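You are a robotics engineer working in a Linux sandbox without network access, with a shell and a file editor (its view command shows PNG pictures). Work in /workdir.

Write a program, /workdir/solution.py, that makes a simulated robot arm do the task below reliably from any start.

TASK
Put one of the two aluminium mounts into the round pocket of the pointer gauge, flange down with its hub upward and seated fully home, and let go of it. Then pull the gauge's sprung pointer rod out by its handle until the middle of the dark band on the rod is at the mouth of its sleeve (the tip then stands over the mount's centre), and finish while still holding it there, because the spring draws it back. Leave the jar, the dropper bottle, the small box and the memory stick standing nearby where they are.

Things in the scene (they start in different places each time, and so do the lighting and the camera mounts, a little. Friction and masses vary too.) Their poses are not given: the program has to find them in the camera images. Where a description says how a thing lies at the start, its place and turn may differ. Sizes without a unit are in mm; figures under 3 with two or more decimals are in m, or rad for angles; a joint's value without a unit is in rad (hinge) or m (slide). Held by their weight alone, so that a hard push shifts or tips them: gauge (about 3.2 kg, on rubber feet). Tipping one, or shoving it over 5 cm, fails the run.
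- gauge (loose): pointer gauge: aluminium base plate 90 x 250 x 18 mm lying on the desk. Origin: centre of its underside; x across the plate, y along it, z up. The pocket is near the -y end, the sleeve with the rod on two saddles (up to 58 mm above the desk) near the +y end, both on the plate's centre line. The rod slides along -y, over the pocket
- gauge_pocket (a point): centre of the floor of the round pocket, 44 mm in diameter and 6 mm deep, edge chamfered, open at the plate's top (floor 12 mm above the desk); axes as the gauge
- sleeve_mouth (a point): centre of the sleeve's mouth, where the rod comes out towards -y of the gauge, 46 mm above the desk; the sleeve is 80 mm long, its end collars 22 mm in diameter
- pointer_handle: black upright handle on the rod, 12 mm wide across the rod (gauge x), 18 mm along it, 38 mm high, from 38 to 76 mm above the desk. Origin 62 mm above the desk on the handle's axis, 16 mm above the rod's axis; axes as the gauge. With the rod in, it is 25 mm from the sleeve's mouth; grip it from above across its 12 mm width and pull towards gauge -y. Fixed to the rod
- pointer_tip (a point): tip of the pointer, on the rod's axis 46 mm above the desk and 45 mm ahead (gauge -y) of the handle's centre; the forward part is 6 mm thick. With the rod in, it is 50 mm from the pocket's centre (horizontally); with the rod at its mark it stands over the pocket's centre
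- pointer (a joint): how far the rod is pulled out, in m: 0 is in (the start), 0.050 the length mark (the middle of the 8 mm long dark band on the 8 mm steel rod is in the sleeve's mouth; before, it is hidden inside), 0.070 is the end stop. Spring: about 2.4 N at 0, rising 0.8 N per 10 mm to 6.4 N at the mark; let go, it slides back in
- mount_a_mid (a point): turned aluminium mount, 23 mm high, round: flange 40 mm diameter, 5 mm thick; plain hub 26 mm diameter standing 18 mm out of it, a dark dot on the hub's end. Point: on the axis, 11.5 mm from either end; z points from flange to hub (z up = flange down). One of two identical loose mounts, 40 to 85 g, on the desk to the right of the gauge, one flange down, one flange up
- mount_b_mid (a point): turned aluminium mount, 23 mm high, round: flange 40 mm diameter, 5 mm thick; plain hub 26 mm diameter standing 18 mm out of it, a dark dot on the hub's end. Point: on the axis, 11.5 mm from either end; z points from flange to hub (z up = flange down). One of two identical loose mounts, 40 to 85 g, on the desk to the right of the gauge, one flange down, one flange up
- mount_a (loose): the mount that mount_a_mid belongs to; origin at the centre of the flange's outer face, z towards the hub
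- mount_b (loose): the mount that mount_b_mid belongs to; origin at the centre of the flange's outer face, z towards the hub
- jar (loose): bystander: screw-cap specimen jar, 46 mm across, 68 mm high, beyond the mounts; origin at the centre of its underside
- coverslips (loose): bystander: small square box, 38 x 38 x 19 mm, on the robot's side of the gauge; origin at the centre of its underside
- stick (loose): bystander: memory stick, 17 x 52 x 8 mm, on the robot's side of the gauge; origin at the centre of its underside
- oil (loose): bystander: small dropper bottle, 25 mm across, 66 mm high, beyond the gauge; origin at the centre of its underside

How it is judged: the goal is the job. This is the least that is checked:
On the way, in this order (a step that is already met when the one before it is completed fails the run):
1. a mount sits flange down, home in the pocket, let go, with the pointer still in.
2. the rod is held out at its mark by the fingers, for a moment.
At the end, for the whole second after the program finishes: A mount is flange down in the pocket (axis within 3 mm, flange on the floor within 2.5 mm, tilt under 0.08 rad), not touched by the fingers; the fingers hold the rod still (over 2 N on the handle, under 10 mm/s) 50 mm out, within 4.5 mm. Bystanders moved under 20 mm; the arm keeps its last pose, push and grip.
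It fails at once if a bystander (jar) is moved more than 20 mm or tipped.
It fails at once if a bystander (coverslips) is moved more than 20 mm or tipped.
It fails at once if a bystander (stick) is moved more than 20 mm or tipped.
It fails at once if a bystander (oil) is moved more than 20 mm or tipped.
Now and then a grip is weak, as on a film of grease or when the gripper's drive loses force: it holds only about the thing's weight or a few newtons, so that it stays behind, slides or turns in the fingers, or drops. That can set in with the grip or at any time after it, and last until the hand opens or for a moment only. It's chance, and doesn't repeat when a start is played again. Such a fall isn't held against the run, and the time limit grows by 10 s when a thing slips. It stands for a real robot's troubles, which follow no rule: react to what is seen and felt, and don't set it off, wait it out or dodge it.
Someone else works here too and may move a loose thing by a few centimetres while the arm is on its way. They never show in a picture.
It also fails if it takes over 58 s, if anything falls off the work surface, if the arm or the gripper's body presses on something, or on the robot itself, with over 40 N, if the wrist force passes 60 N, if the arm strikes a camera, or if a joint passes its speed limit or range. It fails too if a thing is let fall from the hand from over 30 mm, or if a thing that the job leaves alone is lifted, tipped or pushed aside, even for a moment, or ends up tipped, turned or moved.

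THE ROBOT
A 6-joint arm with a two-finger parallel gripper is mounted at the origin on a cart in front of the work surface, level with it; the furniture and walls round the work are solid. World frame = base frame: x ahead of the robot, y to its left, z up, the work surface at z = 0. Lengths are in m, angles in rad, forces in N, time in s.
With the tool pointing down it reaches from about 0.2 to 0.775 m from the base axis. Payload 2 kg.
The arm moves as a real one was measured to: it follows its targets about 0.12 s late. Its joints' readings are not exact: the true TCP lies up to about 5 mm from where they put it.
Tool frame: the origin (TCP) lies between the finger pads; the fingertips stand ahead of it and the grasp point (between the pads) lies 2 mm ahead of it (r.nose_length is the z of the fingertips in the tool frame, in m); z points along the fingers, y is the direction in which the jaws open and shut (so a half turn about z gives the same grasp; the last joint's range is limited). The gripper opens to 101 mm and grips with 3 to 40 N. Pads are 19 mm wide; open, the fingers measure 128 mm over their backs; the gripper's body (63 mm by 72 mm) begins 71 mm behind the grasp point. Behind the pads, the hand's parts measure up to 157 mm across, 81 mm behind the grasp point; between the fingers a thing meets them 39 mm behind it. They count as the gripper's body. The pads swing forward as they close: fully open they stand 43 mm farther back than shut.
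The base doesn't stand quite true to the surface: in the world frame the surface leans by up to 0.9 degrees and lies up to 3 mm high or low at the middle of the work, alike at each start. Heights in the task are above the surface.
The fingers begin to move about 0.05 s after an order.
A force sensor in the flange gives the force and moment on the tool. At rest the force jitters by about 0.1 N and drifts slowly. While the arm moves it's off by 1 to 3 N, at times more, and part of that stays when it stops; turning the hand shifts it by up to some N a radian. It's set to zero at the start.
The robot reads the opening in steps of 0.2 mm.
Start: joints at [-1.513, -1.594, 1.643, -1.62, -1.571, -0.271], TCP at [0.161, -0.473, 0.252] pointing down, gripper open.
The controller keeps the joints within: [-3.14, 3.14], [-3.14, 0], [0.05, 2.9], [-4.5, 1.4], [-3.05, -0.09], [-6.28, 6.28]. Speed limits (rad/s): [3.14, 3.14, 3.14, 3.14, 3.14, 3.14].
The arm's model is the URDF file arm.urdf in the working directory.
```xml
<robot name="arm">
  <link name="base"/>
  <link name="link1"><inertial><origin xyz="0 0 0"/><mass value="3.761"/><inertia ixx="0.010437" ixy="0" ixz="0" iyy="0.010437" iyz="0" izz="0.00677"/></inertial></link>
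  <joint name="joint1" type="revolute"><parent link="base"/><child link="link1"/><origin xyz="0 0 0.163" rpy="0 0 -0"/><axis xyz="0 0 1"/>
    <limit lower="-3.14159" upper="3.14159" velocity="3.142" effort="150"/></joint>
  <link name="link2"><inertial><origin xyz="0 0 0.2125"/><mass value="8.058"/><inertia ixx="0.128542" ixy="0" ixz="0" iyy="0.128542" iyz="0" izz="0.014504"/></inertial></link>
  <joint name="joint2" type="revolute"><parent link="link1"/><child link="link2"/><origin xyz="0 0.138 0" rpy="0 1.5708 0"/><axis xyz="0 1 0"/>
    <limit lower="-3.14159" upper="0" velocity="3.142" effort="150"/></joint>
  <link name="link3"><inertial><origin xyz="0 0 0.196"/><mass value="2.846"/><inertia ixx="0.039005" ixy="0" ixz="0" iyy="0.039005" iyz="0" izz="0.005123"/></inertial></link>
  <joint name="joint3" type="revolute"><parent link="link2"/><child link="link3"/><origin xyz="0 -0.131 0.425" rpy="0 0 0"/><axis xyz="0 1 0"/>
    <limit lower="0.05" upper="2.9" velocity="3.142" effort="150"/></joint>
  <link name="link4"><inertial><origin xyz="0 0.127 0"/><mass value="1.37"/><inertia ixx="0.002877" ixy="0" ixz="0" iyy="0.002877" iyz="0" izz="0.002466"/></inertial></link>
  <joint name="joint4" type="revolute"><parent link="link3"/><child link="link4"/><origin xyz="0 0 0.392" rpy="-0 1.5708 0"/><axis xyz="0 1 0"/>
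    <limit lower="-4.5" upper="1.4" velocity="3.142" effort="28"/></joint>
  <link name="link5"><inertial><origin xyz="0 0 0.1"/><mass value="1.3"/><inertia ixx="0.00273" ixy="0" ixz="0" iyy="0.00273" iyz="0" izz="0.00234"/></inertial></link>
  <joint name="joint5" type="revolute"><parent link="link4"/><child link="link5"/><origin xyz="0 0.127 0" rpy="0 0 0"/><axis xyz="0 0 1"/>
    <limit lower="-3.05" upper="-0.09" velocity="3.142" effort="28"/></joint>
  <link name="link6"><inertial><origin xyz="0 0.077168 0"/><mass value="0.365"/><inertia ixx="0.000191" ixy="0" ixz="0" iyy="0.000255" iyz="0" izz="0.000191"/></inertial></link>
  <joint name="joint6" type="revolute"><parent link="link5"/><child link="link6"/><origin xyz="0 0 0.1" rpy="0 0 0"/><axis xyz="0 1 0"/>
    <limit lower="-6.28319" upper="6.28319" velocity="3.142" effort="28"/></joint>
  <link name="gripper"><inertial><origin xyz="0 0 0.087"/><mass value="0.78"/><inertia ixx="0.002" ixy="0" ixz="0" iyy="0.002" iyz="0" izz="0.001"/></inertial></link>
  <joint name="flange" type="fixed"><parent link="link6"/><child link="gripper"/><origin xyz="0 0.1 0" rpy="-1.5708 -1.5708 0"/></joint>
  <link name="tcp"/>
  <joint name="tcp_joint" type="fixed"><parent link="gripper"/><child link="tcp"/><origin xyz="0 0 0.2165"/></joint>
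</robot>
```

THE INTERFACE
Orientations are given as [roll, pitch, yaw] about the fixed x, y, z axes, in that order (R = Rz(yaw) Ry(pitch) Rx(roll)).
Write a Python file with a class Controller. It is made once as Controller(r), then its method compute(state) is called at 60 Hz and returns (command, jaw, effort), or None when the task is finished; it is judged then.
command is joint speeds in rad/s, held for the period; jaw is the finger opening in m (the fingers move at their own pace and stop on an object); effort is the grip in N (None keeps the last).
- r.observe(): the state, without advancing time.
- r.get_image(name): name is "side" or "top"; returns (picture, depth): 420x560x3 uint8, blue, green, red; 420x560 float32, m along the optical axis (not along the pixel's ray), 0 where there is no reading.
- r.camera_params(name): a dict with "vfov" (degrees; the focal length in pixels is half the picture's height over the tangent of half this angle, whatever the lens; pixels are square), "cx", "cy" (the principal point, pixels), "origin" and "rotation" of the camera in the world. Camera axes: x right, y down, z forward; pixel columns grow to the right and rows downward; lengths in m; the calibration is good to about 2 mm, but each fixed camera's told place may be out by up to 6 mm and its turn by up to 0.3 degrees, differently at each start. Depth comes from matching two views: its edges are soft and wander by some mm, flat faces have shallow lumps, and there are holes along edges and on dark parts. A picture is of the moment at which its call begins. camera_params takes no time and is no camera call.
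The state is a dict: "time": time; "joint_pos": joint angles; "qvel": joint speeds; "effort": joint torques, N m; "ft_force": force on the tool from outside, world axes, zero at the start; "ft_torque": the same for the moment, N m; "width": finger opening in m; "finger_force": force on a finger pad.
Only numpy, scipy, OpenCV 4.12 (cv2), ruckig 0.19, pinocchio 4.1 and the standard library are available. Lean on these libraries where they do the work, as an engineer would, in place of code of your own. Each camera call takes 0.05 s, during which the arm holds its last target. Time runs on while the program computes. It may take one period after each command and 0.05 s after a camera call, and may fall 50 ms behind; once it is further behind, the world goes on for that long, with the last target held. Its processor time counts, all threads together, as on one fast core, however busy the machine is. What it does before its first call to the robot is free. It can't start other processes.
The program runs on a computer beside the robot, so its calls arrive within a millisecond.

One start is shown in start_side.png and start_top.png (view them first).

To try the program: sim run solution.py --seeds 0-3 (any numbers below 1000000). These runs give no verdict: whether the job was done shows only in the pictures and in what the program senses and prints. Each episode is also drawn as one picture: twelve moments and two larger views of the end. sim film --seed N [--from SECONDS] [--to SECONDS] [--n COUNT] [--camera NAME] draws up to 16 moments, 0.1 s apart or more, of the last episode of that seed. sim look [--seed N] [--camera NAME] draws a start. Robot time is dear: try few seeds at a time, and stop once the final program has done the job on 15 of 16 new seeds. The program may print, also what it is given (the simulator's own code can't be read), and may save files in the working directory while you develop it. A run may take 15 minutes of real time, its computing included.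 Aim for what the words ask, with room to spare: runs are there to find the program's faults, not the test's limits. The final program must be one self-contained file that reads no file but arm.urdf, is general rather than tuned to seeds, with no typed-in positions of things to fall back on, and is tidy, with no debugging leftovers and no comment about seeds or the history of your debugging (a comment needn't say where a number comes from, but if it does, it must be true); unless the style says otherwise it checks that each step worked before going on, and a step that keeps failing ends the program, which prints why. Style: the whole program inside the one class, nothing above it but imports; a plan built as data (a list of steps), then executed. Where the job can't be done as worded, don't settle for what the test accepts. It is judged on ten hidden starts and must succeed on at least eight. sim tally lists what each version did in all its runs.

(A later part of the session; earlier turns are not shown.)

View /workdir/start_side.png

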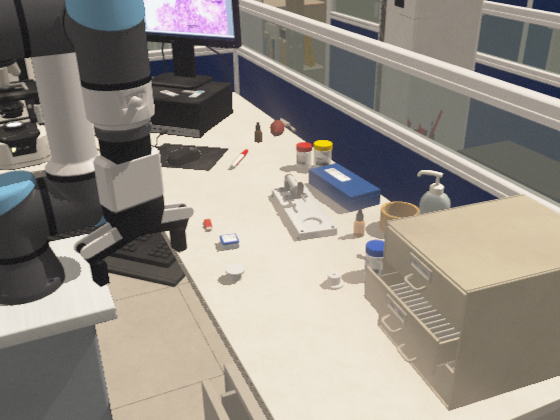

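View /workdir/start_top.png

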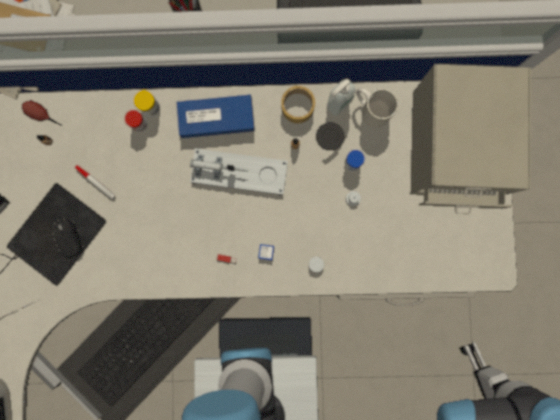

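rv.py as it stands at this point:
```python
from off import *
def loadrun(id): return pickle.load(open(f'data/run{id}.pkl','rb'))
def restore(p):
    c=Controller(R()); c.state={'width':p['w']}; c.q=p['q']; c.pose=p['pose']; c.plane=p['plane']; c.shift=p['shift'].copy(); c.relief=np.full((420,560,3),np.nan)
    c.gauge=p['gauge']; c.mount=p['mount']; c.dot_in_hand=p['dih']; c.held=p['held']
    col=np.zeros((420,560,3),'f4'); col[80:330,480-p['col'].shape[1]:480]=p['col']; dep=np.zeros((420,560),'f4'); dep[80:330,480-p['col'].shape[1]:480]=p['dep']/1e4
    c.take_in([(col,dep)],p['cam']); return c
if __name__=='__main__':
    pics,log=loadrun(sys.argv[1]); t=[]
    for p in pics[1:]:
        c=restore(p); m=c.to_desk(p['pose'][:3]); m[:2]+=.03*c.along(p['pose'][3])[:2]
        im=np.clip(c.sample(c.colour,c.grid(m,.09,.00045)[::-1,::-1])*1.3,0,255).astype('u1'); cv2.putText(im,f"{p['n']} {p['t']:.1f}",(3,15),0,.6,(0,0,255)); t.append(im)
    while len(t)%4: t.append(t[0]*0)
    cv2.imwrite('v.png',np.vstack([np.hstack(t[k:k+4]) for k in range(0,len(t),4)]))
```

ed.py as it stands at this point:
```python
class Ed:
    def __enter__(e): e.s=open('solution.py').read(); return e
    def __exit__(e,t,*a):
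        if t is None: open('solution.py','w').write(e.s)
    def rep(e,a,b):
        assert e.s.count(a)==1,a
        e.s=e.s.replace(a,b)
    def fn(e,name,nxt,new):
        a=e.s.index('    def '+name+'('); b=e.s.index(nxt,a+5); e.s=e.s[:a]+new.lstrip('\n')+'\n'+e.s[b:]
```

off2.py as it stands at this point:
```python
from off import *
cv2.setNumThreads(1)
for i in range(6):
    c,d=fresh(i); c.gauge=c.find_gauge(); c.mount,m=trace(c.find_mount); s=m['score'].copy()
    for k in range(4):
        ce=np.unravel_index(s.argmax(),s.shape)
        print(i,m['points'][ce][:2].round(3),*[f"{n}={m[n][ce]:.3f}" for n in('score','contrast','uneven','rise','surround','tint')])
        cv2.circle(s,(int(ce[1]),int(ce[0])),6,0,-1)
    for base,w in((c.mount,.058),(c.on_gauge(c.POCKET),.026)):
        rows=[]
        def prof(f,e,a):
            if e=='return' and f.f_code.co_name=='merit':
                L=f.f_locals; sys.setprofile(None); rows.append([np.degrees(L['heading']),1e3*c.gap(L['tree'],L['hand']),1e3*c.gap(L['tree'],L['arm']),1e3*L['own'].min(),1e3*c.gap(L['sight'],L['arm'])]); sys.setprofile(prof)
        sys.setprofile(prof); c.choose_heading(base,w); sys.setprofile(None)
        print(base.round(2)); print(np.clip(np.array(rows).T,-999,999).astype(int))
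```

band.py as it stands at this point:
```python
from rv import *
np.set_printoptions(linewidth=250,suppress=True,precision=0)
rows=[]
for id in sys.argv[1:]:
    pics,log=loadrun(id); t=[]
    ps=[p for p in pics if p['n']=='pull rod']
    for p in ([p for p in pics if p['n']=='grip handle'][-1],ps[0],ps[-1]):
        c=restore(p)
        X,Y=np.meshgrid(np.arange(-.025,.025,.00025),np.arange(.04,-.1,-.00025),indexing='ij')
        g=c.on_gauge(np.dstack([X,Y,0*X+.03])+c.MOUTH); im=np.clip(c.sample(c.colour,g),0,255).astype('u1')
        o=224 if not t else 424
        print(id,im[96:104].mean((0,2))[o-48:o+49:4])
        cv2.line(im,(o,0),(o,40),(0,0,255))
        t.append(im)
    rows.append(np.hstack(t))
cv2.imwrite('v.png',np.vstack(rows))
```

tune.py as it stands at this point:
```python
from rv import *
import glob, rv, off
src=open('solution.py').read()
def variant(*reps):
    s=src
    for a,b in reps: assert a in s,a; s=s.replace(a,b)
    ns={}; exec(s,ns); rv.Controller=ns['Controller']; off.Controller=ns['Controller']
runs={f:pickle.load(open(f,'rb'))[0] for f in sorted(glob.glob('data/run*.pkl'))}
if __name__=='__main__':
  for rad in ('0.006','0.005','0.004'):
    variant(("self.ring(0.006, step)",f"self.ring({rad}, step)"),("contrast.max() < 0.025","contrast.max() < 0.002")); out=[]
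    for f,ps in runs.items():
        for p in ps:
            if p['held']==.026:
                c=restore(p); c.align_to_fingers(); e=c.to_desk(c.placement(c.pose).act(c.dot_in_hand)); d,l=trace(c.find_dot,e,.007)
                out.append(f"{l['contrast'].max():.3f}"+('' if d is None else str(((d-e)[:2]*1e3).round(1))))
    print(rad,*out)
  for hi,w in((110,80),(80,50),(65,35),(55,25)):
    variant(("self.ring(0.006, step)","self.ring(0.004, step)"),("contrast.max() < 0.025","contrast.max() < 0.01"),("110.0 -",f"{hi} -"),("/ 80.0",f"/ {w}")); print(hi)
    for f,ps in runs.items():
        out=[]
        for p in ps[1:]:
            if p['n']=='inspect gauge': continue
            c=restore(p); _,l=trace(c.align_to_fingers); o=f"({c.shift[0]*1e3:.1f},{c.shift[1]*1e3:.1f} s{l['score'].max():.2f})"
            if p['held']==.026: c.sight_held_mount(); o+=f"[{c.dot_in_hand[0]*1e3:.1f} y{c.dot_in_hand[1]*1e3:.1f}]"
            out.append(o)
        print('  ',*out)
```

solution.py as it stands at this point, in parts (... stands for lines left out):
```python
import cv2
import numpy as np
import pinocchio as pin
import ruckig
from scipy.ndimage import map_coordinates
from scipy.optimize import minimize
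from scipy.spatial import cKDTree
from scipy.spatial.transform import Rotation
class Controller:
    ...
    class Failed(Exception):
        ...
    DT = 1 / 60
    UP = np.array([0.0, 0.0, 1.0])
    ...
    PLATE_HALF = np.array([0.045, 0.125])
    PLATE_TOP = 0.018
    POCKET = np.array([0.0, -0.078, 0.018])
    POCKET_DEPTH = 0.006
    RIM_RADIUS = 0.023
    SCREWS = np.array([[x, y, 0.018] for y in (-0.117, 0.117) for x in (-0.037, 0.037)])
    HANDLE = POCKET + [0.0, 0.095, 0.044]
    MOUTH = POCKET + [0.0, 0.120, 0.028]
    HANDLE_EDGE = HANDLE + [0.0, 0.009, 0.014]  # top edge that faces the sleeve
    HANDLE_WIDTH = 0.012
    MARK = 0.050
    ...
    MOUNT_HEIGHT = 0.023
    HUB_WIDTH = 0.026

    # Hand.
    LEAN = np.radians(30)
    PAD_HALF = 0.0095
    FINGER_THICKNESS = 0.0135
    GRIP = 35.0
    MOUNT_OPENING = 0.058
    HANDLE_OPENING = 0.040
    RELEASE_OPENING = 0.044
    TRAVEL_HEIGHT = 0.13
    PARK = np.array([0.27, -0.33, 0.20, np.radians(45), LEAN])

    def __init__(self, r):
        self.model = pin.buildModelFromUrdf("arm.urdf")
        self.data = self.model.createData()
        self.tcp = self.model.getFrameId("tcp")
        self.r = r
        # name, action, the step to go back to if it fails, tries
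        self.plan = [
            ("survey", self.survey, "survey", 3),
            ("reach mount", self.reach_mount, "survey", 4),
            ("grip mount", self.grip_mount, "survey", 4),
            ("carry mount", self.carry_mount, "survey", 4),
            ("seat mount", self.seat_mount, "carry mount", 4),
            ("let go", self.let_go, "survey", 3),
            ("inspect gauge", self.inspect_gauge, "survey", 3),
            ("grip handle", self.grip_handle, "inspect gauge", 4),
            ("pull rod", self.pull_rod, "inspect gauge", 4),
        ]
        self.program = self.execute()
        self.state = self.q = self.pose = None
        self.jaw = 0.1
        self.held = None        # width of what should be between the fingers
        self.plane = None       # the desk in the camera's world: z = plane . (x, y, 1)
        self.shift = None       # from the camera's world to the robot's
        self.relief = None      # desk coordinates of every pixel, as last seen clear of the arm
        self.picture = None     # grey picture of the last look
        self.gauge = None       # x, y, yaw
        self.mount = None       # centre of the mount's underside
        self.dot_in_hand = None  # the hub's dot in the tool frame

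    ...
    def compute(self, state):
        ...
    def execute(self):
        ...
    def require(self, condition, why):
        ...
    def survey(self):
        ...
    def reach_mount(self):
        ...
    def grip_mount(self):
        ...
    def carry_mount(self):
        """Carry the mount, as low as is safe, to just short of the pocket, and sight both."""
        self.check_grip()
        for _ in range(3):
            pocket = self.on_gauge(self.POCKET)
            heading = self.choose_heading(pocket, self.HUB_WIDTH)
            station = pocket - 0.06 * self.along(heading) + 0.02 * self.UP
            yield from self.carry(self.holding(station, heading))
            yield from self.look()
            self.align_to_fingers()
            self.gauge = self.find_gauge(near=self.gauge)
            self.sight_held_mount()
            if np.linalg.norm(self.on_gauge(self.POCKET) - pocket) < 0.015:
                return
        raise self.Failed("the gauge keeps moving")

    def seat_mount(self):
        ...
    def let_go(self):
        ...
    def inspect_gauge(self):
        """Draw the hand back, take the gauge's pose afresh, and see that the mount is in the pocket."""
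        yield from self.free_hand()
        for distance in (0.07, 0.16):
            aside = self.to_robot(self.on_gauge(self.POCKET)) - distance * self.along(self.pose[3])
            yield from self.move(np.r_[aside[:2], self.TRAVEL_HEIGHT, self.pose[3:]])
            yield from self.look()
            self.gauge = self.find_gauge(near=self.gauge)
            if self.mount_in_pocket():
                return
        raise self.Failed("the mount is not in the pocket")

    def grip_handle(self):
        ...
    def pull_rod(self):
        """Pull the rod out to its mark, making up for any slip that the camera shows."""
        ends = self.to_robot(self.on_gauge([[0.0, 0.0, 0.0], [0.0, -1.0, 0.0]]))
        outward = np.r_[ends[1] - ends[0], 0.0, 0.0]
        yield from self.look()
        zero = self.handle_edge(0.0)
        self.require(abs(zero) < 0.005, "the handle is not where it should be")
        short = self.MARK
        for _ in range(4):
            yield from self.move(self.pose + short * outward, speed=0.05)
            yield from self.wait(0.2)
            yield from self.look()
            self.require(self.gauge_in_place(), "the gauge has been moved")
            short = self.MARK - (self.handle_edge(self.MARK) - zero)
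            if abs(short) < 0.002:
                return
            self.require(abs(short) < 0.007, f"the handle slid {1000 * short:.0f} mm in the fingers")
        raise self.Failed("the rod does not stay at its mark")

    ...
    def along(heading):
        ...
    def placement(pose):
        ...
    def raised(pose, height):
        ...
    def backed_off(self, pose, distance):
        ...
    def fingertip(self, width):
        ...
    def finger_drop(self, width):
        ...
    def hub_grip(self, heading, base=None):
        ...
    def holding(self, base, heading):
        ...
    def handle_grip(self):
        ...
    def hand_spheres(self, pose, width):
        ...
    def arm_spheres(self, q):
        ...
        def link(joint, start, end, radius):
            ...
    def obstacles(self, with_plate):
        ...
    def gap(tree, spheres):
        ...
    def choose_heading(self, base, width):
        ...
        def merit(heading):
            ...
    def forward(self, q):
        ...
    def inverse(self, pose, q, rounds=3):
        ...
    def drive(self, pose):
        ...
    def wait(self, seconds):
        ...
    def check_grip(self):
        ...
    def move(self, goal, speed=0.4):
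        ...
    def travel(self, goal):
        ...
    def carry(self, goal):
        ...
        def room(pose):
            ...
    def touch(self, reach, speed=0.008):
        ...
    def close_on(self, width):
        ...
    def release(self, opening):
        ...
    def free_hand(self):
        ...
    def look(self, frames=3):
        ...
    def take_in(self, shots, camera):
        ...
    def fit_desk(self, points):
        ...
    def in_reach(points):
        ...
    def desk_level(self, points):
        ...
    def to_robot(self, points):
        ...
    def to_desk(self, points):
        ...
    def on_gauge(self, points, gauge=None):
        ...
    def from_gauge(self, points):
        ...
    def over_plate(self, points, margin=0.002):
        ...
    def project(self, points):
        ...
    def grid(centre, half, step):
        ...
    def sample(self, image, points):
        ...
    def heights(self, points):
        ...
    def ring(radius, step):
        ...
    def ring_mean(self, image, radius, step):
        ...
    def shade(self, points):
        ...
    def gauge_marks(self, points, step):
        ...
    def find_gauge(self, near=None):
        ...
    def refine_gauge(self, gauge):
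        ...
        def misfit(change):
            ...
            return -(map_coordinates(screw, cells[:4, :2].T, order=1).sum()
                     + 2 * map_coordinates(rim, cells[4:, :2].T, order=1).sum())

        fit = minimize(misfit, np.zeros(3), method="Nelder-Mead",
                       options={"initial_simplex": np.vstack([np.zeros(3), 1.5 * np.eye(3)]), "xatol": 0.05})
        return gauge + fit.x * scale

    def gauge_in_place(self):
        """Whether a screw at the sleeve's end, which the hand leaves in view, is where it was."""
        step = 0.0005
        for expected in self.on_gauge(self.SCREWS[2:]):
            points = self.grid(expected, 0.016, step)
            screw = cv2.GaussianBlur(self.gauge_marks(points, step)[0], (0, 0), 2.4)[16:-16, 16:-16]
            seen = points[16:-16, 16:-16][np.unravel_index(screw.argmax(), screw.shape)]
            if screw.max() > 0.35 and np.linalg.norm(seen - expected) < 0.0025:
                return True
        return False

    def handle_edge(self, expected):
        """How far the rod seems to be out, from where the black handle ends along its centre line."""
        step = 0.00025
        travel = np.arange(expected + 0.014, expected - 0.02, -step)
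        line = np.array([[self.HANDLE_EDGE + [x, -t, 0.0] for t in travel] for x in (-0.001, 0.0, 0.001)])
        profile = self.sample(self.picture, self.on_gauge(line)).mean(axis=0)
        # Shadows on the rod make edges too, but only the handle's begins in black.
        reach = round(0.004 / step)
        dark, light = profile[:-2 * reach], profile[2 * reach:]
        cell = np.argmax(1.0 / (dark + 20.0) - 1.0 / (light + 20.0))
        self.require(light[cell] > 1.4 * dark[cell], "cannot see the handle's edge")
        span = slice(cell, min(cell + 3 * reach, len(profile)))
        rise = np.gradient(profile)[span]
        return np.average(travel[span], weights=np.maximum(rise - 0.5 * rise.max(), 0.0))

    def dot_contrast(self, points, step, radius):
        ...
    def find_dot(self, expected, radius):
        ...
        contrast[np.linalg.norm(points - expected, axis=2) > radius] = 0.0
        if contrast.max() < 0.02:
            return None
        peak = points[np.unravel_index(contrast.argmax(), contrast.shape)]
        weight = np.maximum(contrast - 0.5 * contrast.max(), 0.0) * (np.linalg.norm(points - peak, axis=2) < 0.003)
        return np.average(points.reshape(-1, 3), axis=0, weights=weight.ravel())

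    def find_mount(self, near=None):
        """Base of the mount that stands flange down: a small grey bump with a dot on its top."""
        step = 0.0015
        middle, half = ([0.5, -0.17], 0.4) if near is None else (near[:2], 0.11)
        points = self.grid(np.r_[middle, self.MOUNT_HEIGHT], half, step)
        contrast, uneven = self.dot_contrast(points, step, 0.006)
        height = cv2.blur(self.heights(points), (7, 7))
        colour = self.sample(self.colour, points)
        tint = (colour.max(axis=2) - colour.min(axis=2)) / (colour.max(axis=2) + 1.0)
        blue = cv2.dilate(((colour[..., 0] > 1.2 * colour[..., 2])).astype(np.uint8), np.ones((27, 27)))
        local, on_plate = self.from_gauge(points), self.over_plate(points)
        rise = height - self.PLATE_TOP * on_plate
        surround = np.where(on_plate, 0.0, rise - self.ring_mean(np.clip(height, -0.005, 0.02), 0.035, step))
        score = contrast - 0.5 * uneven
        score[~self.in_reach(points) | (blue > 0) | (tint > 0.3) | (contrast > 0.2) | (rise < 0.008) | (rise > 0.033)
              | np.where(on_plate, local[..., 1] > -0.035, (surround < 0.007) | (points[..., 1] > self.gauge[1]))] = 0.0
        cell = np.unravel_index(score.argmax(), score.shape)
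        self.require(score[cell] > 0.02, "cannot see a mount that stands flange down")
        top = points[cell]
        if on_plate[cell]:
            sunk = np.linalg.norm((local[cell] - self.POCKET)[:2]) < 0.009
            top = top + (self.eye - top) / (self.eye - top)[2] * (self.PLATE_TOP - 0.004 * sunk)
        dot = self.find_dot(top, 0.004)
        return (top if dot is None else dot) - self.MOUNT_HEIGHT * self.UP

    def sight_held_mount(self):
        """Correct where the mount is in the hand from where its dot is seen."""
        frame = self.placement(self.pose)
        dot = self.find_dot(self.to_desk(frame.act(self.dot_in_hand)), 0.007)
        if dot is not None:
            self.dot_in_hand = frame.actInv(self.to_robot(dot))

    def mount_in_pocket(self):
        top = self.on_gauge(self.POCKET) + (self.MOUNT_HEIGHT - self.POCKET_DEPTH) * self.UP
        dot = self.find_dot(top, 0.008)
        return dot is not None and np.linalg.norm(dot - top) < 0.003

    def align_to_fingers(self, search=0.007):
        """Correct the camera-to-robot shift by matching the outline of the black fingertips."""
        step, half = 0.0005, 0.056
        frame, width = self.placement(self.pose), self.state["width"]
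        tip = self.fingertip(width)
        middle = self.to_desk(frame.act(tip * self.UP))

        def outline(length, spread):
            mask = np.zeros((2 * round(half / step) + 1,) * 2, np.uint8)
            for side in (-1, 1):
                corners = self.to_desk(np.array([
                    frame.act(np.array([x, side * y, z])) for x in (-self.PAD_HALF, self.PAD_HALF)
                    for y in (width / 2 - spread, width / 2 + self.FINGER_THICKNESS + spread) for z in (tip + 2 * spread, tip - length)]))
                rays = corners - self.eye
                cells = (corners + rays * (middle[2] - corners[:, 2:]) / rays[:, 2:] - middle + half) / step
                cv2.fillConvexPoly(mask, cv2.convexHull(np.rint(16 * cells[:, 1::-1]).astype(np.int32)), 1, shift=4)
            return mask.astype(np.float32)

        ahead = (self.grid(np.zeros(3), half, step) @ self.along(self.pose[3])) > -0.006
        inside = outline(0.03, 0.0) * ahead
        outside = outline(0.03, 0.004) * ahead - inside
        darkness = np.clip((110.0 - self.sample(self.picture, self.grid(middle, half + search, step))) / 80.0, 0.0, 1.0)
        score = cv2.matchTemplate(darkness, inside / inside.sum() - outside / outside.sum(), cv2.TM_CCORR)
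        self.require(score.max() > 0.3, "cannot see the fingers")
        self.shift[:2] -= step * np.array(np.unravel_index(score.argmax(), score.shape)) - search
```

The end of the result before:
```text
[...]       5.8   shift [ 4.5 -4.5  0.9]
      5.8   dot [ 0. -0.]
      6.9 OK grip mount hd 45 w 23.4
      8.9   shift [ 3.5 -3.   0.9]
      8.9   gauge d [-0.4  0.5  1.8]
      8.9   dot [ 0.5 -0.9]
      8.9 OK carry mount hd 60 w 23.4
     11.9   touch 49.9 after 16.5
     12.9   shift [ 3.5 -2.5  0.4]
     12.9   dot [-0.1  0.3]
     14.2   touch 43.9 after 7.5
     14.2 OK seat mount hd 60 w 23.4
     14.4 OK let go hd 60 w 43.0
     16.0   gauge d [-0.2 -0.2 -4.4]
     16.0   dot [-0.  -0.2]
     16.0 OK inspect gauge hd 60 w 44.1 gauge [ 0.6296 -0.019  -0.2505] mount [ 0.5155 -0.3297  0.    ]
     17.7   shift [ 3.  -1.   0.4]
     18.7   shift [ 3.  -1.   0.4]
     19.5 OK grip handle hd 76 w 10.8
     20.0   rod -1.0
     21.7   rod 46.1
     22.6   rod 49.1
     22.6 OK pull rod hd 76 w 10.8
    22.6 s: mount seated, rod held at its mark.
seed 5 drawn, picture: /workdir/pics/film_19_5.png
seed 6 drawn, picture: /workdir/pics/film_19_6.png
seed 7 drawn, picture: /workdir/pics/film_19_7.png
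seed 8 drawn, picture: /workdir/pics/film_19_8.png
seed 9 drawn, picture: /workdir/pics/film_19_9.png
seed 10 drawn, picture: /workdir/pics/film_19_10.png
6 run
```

```bash
cd /workdir; python3 rv.py 40685; mv v.png v2.png; sed -i "s/\[p for p in pics if p\['n'\]=='grip handle'\]\[-1\],ps\[0\]/ps[0],ps[1]/" band.py; python3 band.py 40926 41704 43381 40809 40685 42189 >/dev/null; cat > t3.py <<'E'
from rv import *
np.set_printoptions(suppress=True,linewidth=200,precision=2)
for id,k in((40809,0),(40685,1)):
    P,l=loadrun(id); c=restore(P[k]); 
    if k==0: c.gauge=P[1]['gauge']
    r,m=trace(c.find_mount,near=c.mount); s=m['score'].copy(); print(r)
    raw=m['contrast']-.5*m['uneven']
    for s in (s,raw.copy()):
      for _ in range(3):
        ce=np.unravel_index(s.argmax(),s.shape)
        print(m['points'][ce][:2].round(3),*[f"{n}={m[n][ce]:.3f}" for n in('score','contrast','uneven','rise','surround','tint','blue')])
        cv2.circle(s,(int(ce[1]),int(ce[0])),6,0,-1)
P,l=loadrun(42189); l[:,1:7]*=1e3; l[:,[10,12]]*=1e3; print(l[l[:,0]>19.2][::8])
P,l=loadrun(40809); l[:,1:7]*=1e3; l[:,[10,12]]*=1e3; print(l[(l[:,0]>12)&(l[:,0]<20)][::15])
E
python3 t3.py
```

View /workdir/v.png

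View /workdir/v2.png

```text
[ 0.52 -0.57 -0.  ]
[ 0.52 -0.57] score=0.069 contrast=0.101 uneven=0.064 rise=0.028 surround=0.016 tint=0.082 blue=0.000
[ 0.5  -0.29] score=0.065 contrast=0.078 uneven=0.026 rise=0.021 surround=0.021 tint=0.095 blue=0.000
[ 0.1  -0.57] score=0.000 contrast=0.000 uneven=0.000 rise=-1.000 surround=-0.995 tint=0.000 blue=0.000
[0.45 0.1 ] score=0.000 contrast=0.207 uneven=0.138 rise=-0.000 surround=0.000 tint=0.045 blue=0.000
[ 0.5  -0.14] score=0.000 contrast=0.193 uneven=0.115 rise=-0.004 surround=0.000 tint=0.057 blue=0.000
[ 0.72 -0.16] score=0.000 contrast=0.315 uneven=0.396 rise=0.043 surround=0.040 tint=0.212 blue=0.000
cannot see a mount that stands flange down
[ 0.44 -0.43] score=0.000 contrast=-0.038 uneven=0.081 rise=-1.000 surround=-0.995 tint=0.052 blue=0.000
[ 0.44 -0.43] score=0.000 contrast=-0.038 uneven=0.081 rise=-1.000 surround=-0.995 tint=0.052 blue=0.000
[ 0.44 -0.43] score=0.000 contrast=-0.038 uneven=0.081 rise=-1.000 surround=-0.995 tint=0.052 blue=0.000
[ 0.48 -0.32] score=0.000 contrast=0.406 uneven=0.463 rise=-1.000 surround=-0.997 tint=0.048 blue=0.000
[ 0.53 -0.34] score=0.000 contrast=0.073 uneven=0.027 rise=-0.682 surround=-0.679 tint=0.010 blue=0.000
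[ 0.55 -0.43] score=0.000 contrast=0.068 uneven=0.020 rise=-1.001 surround=-1.001 tint=0.118 blue=0.000
[[ 19.22 634.59 -12.27  70.5  634.59 -12.27  70.5    3.12  -1.08  -0.26  17.3    0.    12.  ]
 [ 19.35 634.59 -12.27  70.52 634.81 -12.47  70.75   2.96  -2.66   2.34  10.79  30.13   0.  ]
 [ 19.48 634.59 -12.27  70.53 634.8  -12.47  70.75   3.51  -2.68   1.98  10.79  30.07   0.  ]
 [ 19.62 634.59 -12.27  70.53 634.8  -12.47  70.75   3.81  -2.71   1.96  10.79  30.06   0.  ]
 [ 19.75 634.59 -12.27  70.53 634.8  -12.47  70.75   3.61  -2.64   1.42  10.79  30.05   0.  ]
 [ 20.08 634.19 -13.86  70.53 634.79 -12.51  70.75   3.8   -2.37   1.48  10.79  30.02   0.  ]
 [ 20.22 632.51 -20.4   70.52 634.21 -14.51  70.74   6.1    1.39  -0.46  10.79  30.13   0.  ]
 [ 20.35 630.81 -27.07  70.51 632.71 -20.41  70.74   6.84   1.81  -1.26  10.79  30.14   0.  ]
 [ 20.48 629.1  -33.74  70.5  631.06 -26.95  70.75   7.08   2.12  -0.06  10.79  30.14   0.  ]
 [ 20.62 627.4  -40.4   70.49 629.38 -33.56  70.76   6.92   2.39   0.03  10.79  30.16   0.  ]
 [ 20.75 625.69 -47.07  70.48 627.7  -40.16  70.77   7.59   3.2   -1.33  10.79  30.18   0.  ]
 [ 20.88 623.99 -53.74  70.47 626.02 -46.76  70.78   7.41   3.43  -0.19  10.79  30.19   0.  ]
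 [ 21.02 622.39 -59.96  70.46 624.34 -53.36  70.79   7.9    4.65   0.14  10.79  30.21   0.  ]
 [ 21.15 622.2  -60.71  70.46 623.   -58.7   70.8    7.57   4.77   0.08  10.79  30.19   0.  ]
 [ 21.28 622.2  -60.71  70.46 622.69 -59.9   70.81   7.64   4.39   0.21  10.79  30.21   0.  ]
 [ 21.42 622.2  -60.71  70.46 622.69 -60.03  70.83   7.96   4.47   0.27  10.79  30.22   0.  ]
 [ 21.55 622.2  -60.71  70.46 622.68 -60.04  70.83   8.43   4.43  -0.13  10.79  30.22   0.  ]
 [ 21.83 621.75 -62.48  70.46 622.66 -60.1   70.83   8.22   4.5   -0.19  10.79  30.22   0.  ]
 [ 21.97 621.46 -63.59  70.45 622.18 -61.87  70.81   7.9    4.64   0.03  10.79  30.24   0.  ]
 [ 22.1  621.46 -63.59  70.45 621.98 -62.78  70.82   7.91   4.72   0.3   10.79  30.25   0.  ]
 [ 22.23 621.46 -63.59  70.45 621.96 -62.88  70.83   8.39   4.69  -0.01  10.79  30.25   0.  ]
 [ 22.37 621.46 -63.59  70.45 621.95 -62.89  70.83   8.34   4.29   0.22  10.79  30.25   0.  ]]
[[  12.01  510.21 -281.15   31.81  510.21 -281.15   31.81    7.26    3.2     0.88   26.97    0.     21.83]
 [  12.26  510.21 -281.15   31.93  510.38 -281.26   32.15    7.84    3.13    4.13   23.44   31.03    0.  ]
 [  12.51  510.21 -281.15   50.68  510.02 -280.96   36.31    7.62    3.91   -0.63   23.44   30.98    0.  ]
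 [  12.76  510.21 -281.15   70.31  510.33 -281.34   64.94    7.88    4.29    1.56   23.44   30.98    0.  ]
 [  13.01  500.96 -263.93   70.31  508.37 -277.85   70.16    8.47    1.75    0.48   23.44   30.98    0.  ]
 [  13.26  468.82 -204.07   70.31  485.73 -235.6    70.38    8.38    4.16    0.09   23.44   30.98    0.  ]
 [  13.51  442.43 -154.9    70.31  453.66 -175.69   70.55    8.34    3.54    0.69   23.44   30.98    0.  ]
 [  13.76  440.07 -150.51   70.31  440.58 -151.4    70.4     7.38    4.22    0.85   23.44   30.98    0.  ]
 [  14.22  440.46 -150.01   70.25  440.04 -150.5    70.28    7.74    3.71    0.26   23.44   30.98    0.  ]
 [  14.47  462.14 -122.37   67.12  449.03 -139.44   68.99    7.52    4.2     0.77   23.44   30.98    0.  ]
 [  14.72  469.21 -113.36   66.09  467.75 -114.99   66.24    8.17    4.12    0.06   24.74    8.96    0.  ]
 [  14.97  469.21 -113.36   64.76  469.17 -113.36   65.66    7.06    3.89    0.68   24.74    8.95    0.  ]
 [  15.22  469.21 -113.36   62.76  469.18 -113.35   63.75    7.33    3.76    0.75   24.74    8.95    0.  ]
 [  15.47  469.21 -113.36   60.76  469.18 -113.35   61.75    7.5     3.99    1.22   24.74    8.95    0.  ]
 [  15.72  469.21 -113.36   58.76  469.19 -113.35   59.75    7.48    3.85    1.03   24.74    8.95    0.  ]
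 [  15.97  469.21 -113.36   56.76  469.18 -113.35   57.75    7.45    3.98    0.64   24.74    8.95    0.  ]
 [  16.23  469.21 -113.36   54.76  469.18 -113.35   55.75    7.54    3.65    1.22   24.74    8.95    0.  ]
 [  16.48  469.21 -113.36   52.76  469.18 -113.35   53.75    7.42    4.35    0.97   24.74    8.95    0.  ]
 [  16.73  469.21 -113.36   50.76  469.18 -113.35   51.75    7.72    4.15    1.34   24.74    8.95    0.  ]
 [  16.98  469.21 -113.36   48.76  469.18 -113.35   49.75    7.55    3.98    0.9    24.74    8.95    0.  ]
 [  17.23  469.21 -113.36   46.76  469.24 -113.36   47.83    7.17    4.24    2.72   24.74    8.96    0.  ]
 [  17.48  469.21 -113.36   44.76  469.33 -113.38   45.92    6.75    3.78    4.41   24.92    9.13    0.  ]
 [  17.73  469.22 -113.35   47.7   469.25 -113.38   46.78    7.52    4.21    0.73   24.92    8.16    0.  ]
 [  17.98  470.44 -100.55   47.69  469.67 -108.5    47.62    7.65    3.      0.36   24.92    8.11    0.  ]
 [  18.23  470.55  -99.42   47.69  470.48  -99.66   47.66    7.49    3.6     0.55   24.92    8.11    0.  ]
 [  18.62  470.62  -99.69   47.2   470.54  -99.5    47.56    8.11    3.86    0.73   24.92    8.12    0.  ]
 [  18.88  470.62  -99.69   46.27  470.6   -99.69   47.04    7.26    4.14    0.86   24.92    8.12    0.  ]
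 [  19.12  470.62  -99.69   44.27  470.59  -99.68   45.26    7.19    3.72    0.93   24.92    8.12    0.  ]
 [  19.38  470.62  -99.69   42.27  470.59  -99.68   43.26    8.2     3.95    1.11   24.92    8.12    0.  ]
 [  19.62  470.62  -99.69   40.27  470.59  -99.68   41.26    7.36    4.61    1.33   24.92    8.12    0.  ]
 [  19.88  470.62  -99.69   40.24  470.78  -99.68   40.14    6.65    4.79    1.89   27.9     0.35   44.  ]]
```

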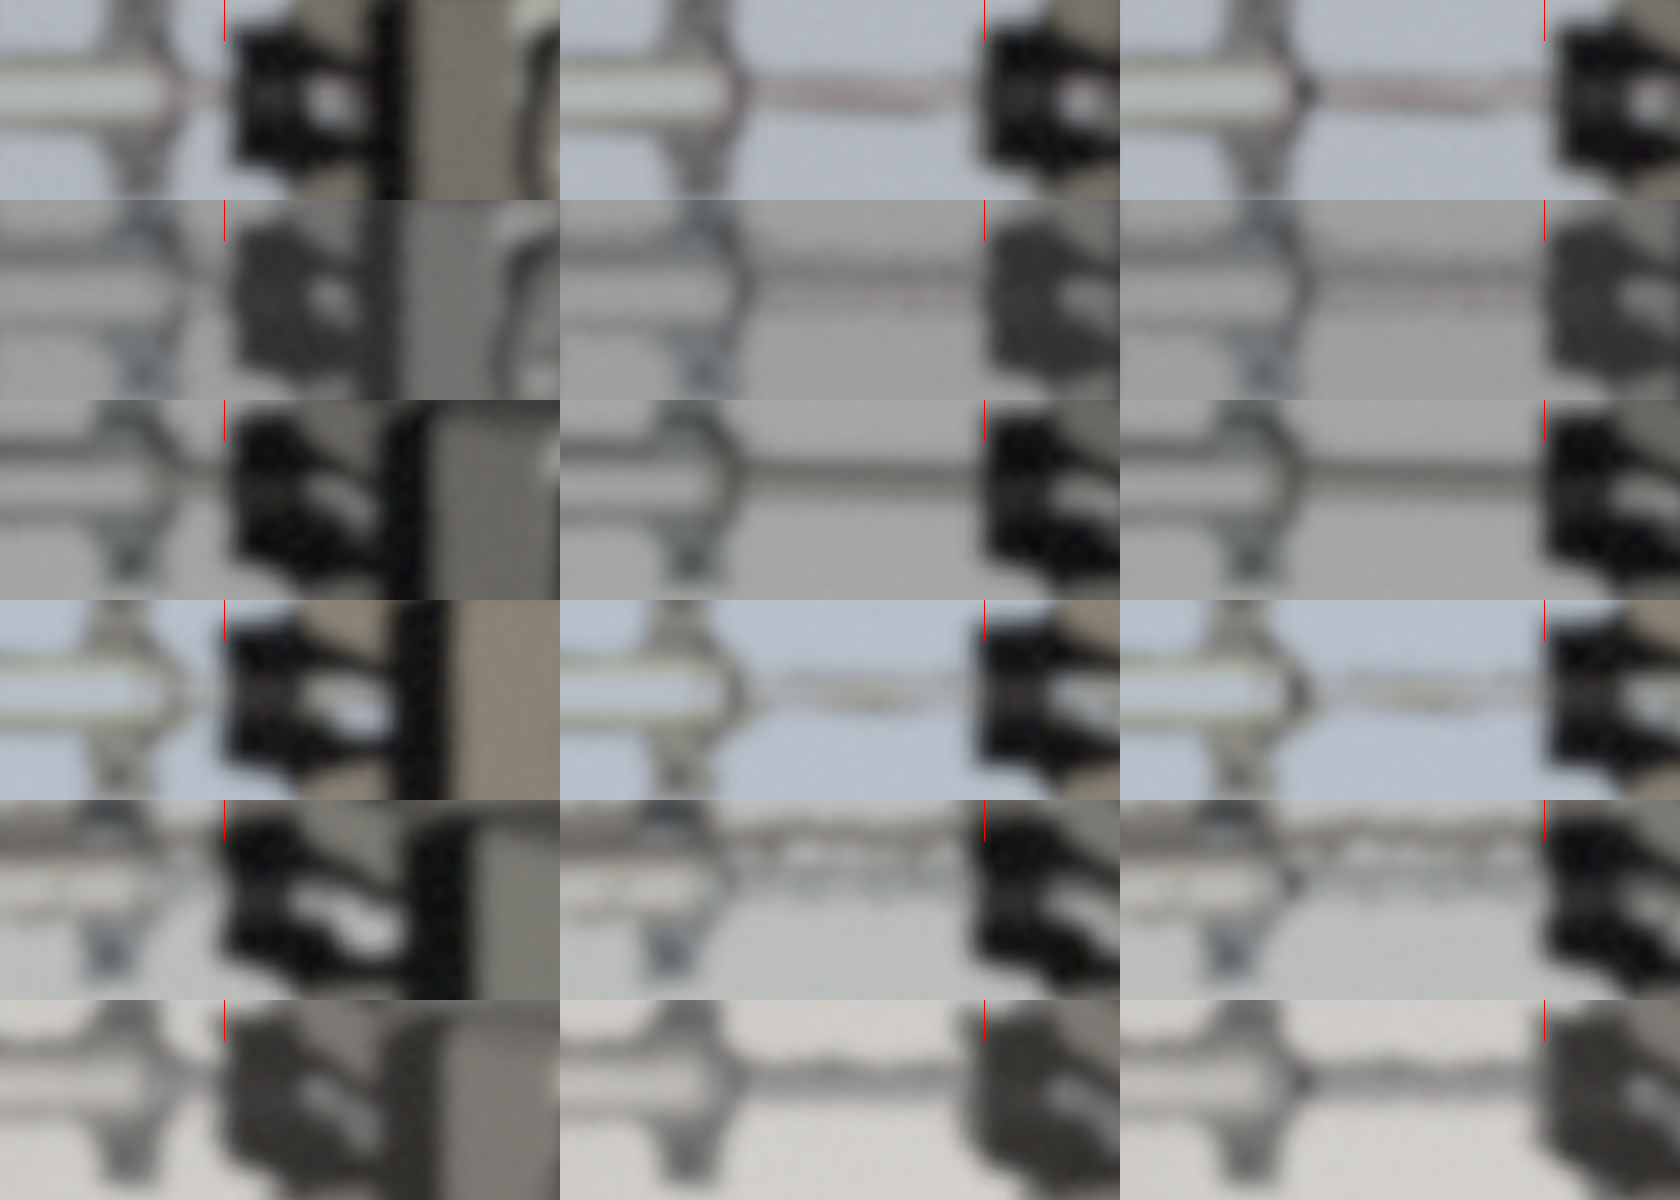

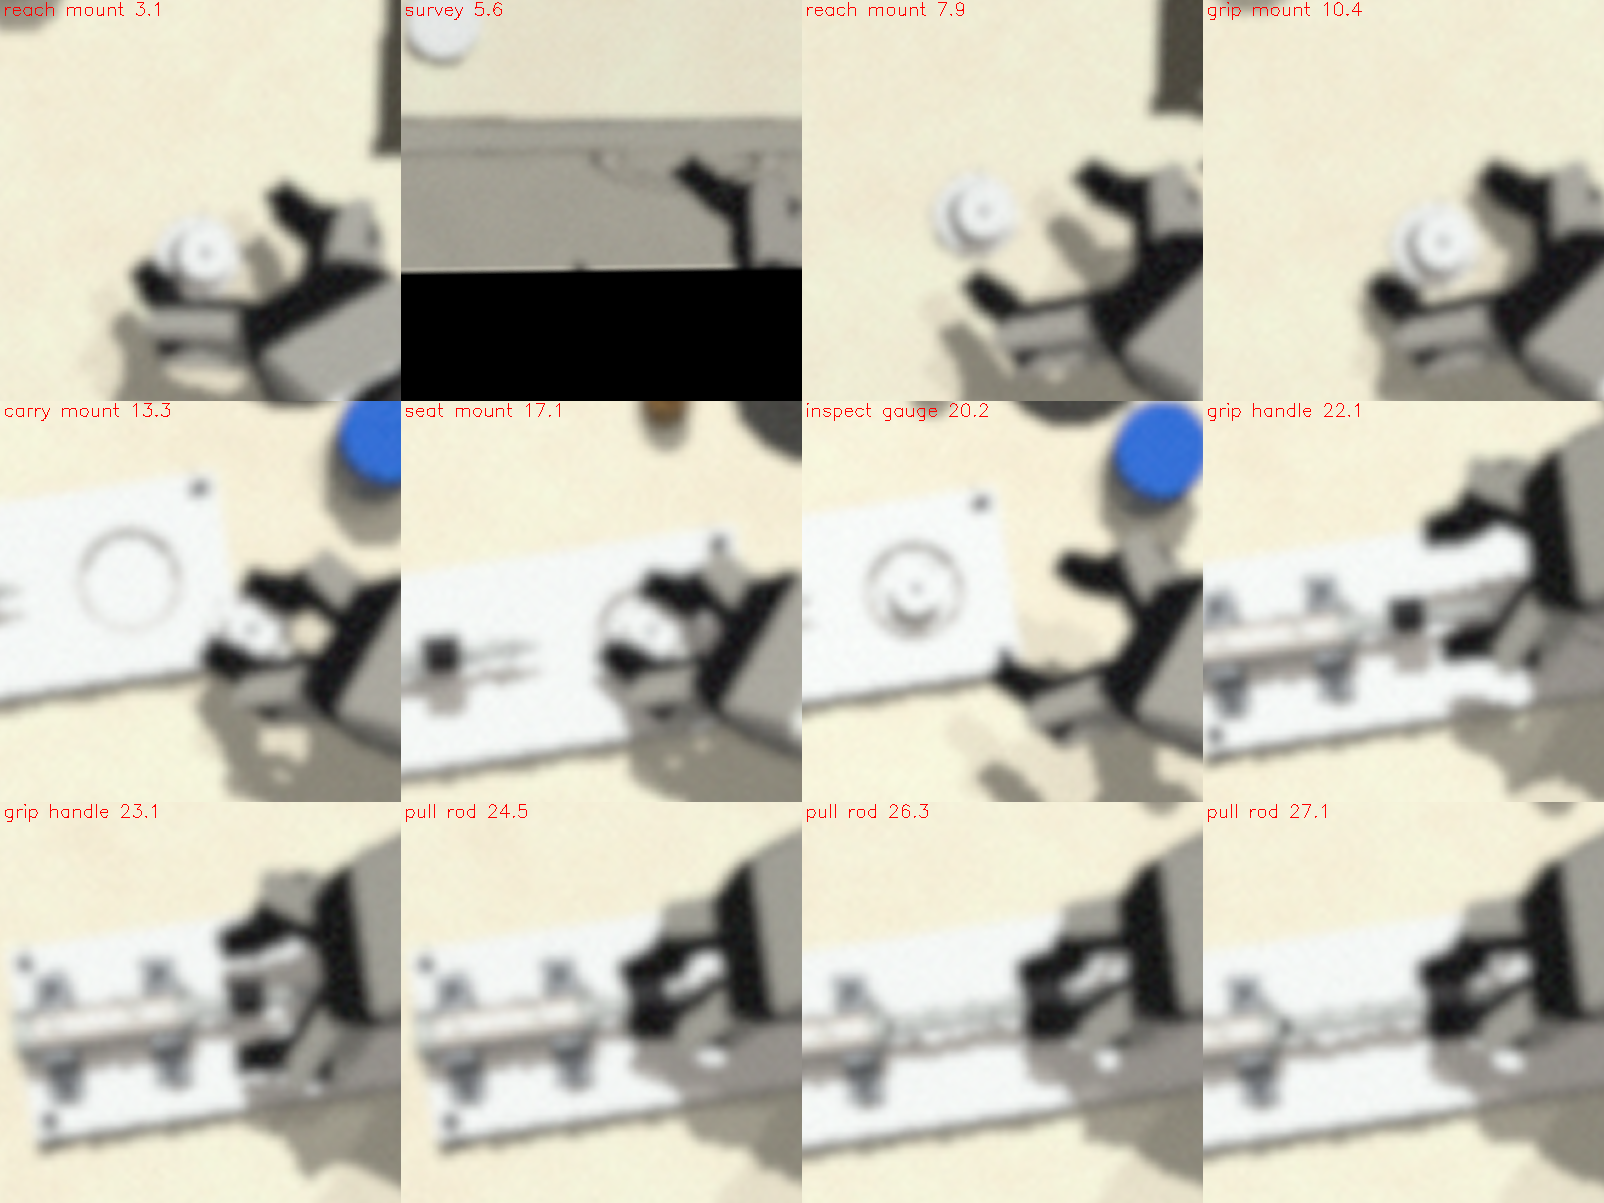

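```bash
cd /workdir; python3 - <<'E'
from ed import Ed
with Ed() as e:
    e.rep("GRIP = 35.0","GRIP = 40.0")
    e.rep('''            self.gauge = self.find_gauge(near=self.gauge)
            self.sight''','''            self.track_gauge()
            self.sight''')
    e.rep('''            self.gauge = self.find_gauge(near=self.gauge)
            if self.mount_in''','''            self.track_gauge()
            if self.mount_in''')
    e.rep("(0.07, 0.16)","(0.09, 0.16)")
    e.rep('''    def gauge_in_place(self):''','''    def track_gauge(self):
        """Adopt a new pose only if the gauge has moved, since the hand now hides some of it."""
        seen = self.find_gauge(near=self.gauge)
        if np.linalg.norm(self.on_gauge(self.SCREWS, seen) - self.on_gauge(self.SCREWS), axis=1).max() > 0.0025:
            self.gauge = seen

    def gauge_in_place(self):''')
    e.rep("search=0.007","search=0.009")
    e.rep('''        darkness = np.clip((110.0 - self.sample(self.picture, self.grid(middle, half + search, step))) / 80.0, 0.0, 1.0)
''','''        patch = self.sample(self.picture, self.grid(middle, half + search, step))
        black, white = np.percentile(patch[::4, ::4], [2, 90])
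        darkness = np.clip(1.1 - 1.9 * (patch - black) / (white - black), 0.0, 1.0)
''')
    e.rep('''        dark, light = profile[:-2 * reach], profile[2 * reach:]
        cell = np.argmax(1.0 / (dark + 20.0) - 1.0 / (light + 20.0))
        self.require(light[cell] > 1.4 * dark[cell], "cannot see the handle's edge")
''','''        darkness = 1.0 / (profile - profile.min() + 40.0)
        cell = np.argmax(darkness[:-2 * reach] - darkness[2 * reach:])
        self.require(profile[cell + 2 * reach] > profile[cell] + 12.0, "cannot see the handle's edge")
''')
    e.rep('''            if abs(short) < 0.002:
                return
''','''            self.require(self.state["finger_force"] > self.GRIP / 2, "the grip on the handle is weak")
            if abs(short) < 0.0012:
                return
''')
    e.rep("abs(short) < 0.007","abs(short) < 0.008")
    e.rep('"""Pull the rod out to its mark, making up for any slip that the camera shows."""','"""Pull the rod out to its mark, making up for the slack and slip that the camera shows."""')
    e.fn('find_mount','    def sight_held','''
    def find_mount(self, near=None):
        """Base of the mount that stands flange down: a small grey bump with a dot on its top."""
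        step = 0.0015
        middle, half = ([0.5, -0.17], 0.4) if near is None else (near[:2], 0.11)
        points = self.grid(np.r_[middle, self.MOUNT_HEIGHT], half, step)
        contrast, uneven = self.dot_contrast(points, step, 0.0055)
        score = (contrast - 0.5 * uneven) * (contrast < 0.2)

        colour = self.sample(self.colour, points)
        blue = cv2.dilate((colour[..., 0] > 1.2 * colour[..., 2]).astype(np.uint8), np.ones((21, 21)))
        grey = (colour.min(axis=2) > 0.7 * colour.max(axis=2)) & (blue == 0)

        height = cv2.blur(self.heights(points), (7, 7))
        local, on_plate = self.from_gauge(points), self.over_plate(points)
        rise = height - self.PLATE_TOP * on_plate
        crowded = self.ring_mean((height > 0.011).astype(np.float32), 0.034, step) > 0.35
        crowded |= cv2.dilate(height, self.ring(0.028, step)) > 0.04
        on_desk = ~crowded & (rise > 0.011) & (points[..., 1] < self.gauge[1])
        by_pocket = (rise > 0.006) & (local[..., 1] < self.POCKET[1] + 0.04)
        score *= grey & self.in_reach(points) & (rise < 0.033) & np.where(on_plate, by_pocket, on_desk)

        cell = np.unravel_index(score.argmax(), score.shape)
        self.require(score[cell] > 0.02, "cannot see a mount that stands flange down")
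        top = points[cell]
        if on_plate[cell]:
            sunk = np.linalg.norm((local[cell] - self.POCKET)[:2]) < 0.009
            top = top + (self.eye - top) / (self.eye - top)[2] * (self.PLATE_TOP - 0.004 * sunk)
        dot = self.find_dot(top, 0.004)
        return (top if dot is None else dot) - self.MOUNT_HEIGHT * self.UP
''')
E
cat > t4.py <<'E'
from rv import *
import glob
for f in sorted(glob.glob('data/run*.pkl')):
    P=pickle.load(open(f,'rb'))[0]
    if len(sys.argv)>1 and f[8:-4] not in sys.argv: continue
    c=restore(P[0]); c.gauge,g=trace(c.find_gauge); r,m=trace(c.find_mount); s=m['score'].copy(); ce=m['cell']; cv2.circle(s,(int(ce[1]),int(ce[0])),6,0,-1)
    raw=m['contrast']-.5*m['uneven']
    o=[]; fs=[]
    for p in P[1:]:
        d=restore(p)
        if p['n']=='pull rod': o.append(round(1e3*d.handle_edge(0.05 if o else 0),1))
        elif p['n'] not in('survey','inspect gauge'): _,l=trace(d.align_to_fingers,.02); fs.append(f"{d.shift[0]*1e3:.1f},{d.shift[1]*1e3:.1f}/{l['score'].max():.2f}")
    print(f[8:-4],f"g{g['best'][0]:.1f}",r.round(3),f"{m['score'].max():.3f} next {s.max():.3f} rise {m['rise'][ce]:.3f}",*o,'|',*fs)
E
python3 t4.py
```

```text
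Traceback (most recent call last):
  File "/workdir/t4.py", line 12, in <module>
    elif p['n'] not in('survey','inspect gauge'): _,l=trace(d.align_to_fingers,.02); fs.append(f"{d.shift[0]*1e3:.1f},{d.shift[1]*1e3:.1f}/{l['score'].max():.2f}")
                                                      ~~~~~^^^^^^^^^^^^^^^^^^^^^^^^
  File "/workdir/off.py", line 12, in trace
    try: r=fn(*a,**k)
           ~~^^^^^^^^
  File "/workdir/solution.py", line 756, in align_to_fingers
    score = cv2.matchTemplate(darkness, inside / inside.sum() - outside / outside.sum(), cv2.TM_CCORR)
cv2.error: OpenCV(4.12.0) /io/opencv/modules/imgproc/src/templmatch.cpp:1168: error: (-215:Assertion failed) (depth == CV_8U || depth == CV_32F) && type == _templ.type() && _img.dims() <= 2 in function 'matchTemplate'
```

```bash
cd /workdir; sed -i 's/black, white = np.percentile(patch\[::4, ::4\], \[2, 90\])/black, white = np.percentile(patch[::4, ::4], [2, 90]).tolist()/' solution.py; wc -l solution.py; grep -c "def " solution.py; grep "def " solution.py | sort | uniq -d; python3 t4.py
```

```text
758 solution.py
73
40685 g5.8 [ 0.546 -0.325  0.   ] 0.058 next 0.002 rise 0.020 1.1 48.0 51.9 | -2.0,-3.0/0.66 -2.5,-3.0/0.64 -2.5,-3.0/0.69 -3.0,-2.0/0.66 -3.0,-1.5/0.65 -7.5,0.0/0.64 -7.0,0.0/0.64
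40809 g5.9 [ 0.499 -0.294  0.   ] 0.053 next -0.000 rise 0.021 1.1 48.6 51.2 | 4.0,-3.5/0.54 4.0,1.5/0.65 4.0,1.5/0.66 3.5,3.5/0.65 3.5,3.0/0.62 3.5,3.5/0.58 2.0,4.0/0.61 2.0,4.0/0.59
40926 g5.9 [ 0.446 -0.405  0.   ] 0.054 next -0.000 rise 0.024 1.7 48.7 52.3 | 2.5,-2.0/0.60 2.0,0.0/0.63 3.0,-0.5/0.59 3.0,0.0/0.59 1.0,0.5/0.65 1.5,1.0/0.65
41704 g5.4 [ 0.504 -0.147  0.   ] 0.052 next 0.005 rise 0.019 1.1 49.8 | 2.5,2.0/0.68 3.0,2.0/0.71 3.0,2.5/0.67 3.5,2.5/0.68 2.0,3.5/0.71 3.0,3.5/0.71
41893 g6.1 [ 0.359 -0.271  0.   ] 0.038 next -0.000 rise 0.021 -12.3 | -2.0,-1.0/0.57 -0.5,-2.5/0.61 -1.0,-1.0/0.68 -4.0,-0.5/0.63 -4.0,-0.5/0.61 -4.5,-1.0/0.65 -4.0,-1.0/0.61
42189 g5.9 [ 0.515 -0.33   0.   ] 0.036 next -0.000 rise 0.022 -1.0 46.1 49.2 | 4.0,-6.5/0.64 4.0,-5.5/0.65 2.5,-3.5/0.57 3.0,-4.0/0.65 3.0,-2.5/0.66 3.5,-2.5/0.68
43251 g6.0 [ 0.57 -0.32 -0.  ] 0.042 next 0.006 rise 0.018 -15.2 51.0 | 9.0,-9.5/0.65 8.5,-10.0/0.69 6.0,-6.5/0.62 6.5,-6.5/0.65 4.5,-6.0/0.60 6.0,-6.5/0.60
43276 g6.2 [ 0.567 -0.133  0.   ] 0.040 next -0.000 rise 0.024 -14.2 | 1.0,0.5/0.64 0.5,0.5/0.64 -1.0,-0.0/0.62 -1.0,1.0/0.60 -1.5,2.0/0.63 -1.0,2.0/0.62
43381 g6.2 [ 0.555 -0.184  0.   ] 0.050 next 0.000 rise 0.022 1.1 49.4 | 1.5,-1.5/0.65 0.5,-0.5/0.69 1.5,-0.5/0.63 1.0,0.5/0.61 0.0,1.0/0.69 0.5,1.0/0.69
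Traceback (most recent call last):
  File "/workdir/t4.py", line 11, in <module>
    if p['n']=='pull rod': o.append(round(1e3*d.handle_edge(0.05 if o else 0),1))
                                              ~~~~~~~~~~~~~^^^^^^^^^^^^^^^^^^
  File "/workdir/solution.py", line 666, in handle_edge
    self.require(profile[cell + 2 * reach] > profile[cell] + 12.0, "cannot see the handle's edge")
    ~~~~~~~~~~~~^^^^^^^^^^^^^^^^^^^^^^^^^^^^^^^^^^^^^^^^^^^^^^^^^^^^^^^^^^^^^^^^^^^^^^^^^^^^^^^^^^
  File "/workdir/solution.py", line 116, in require
    raise self.Failed(why)
solution.Controller.Failed: cannot see the handle's edge
```

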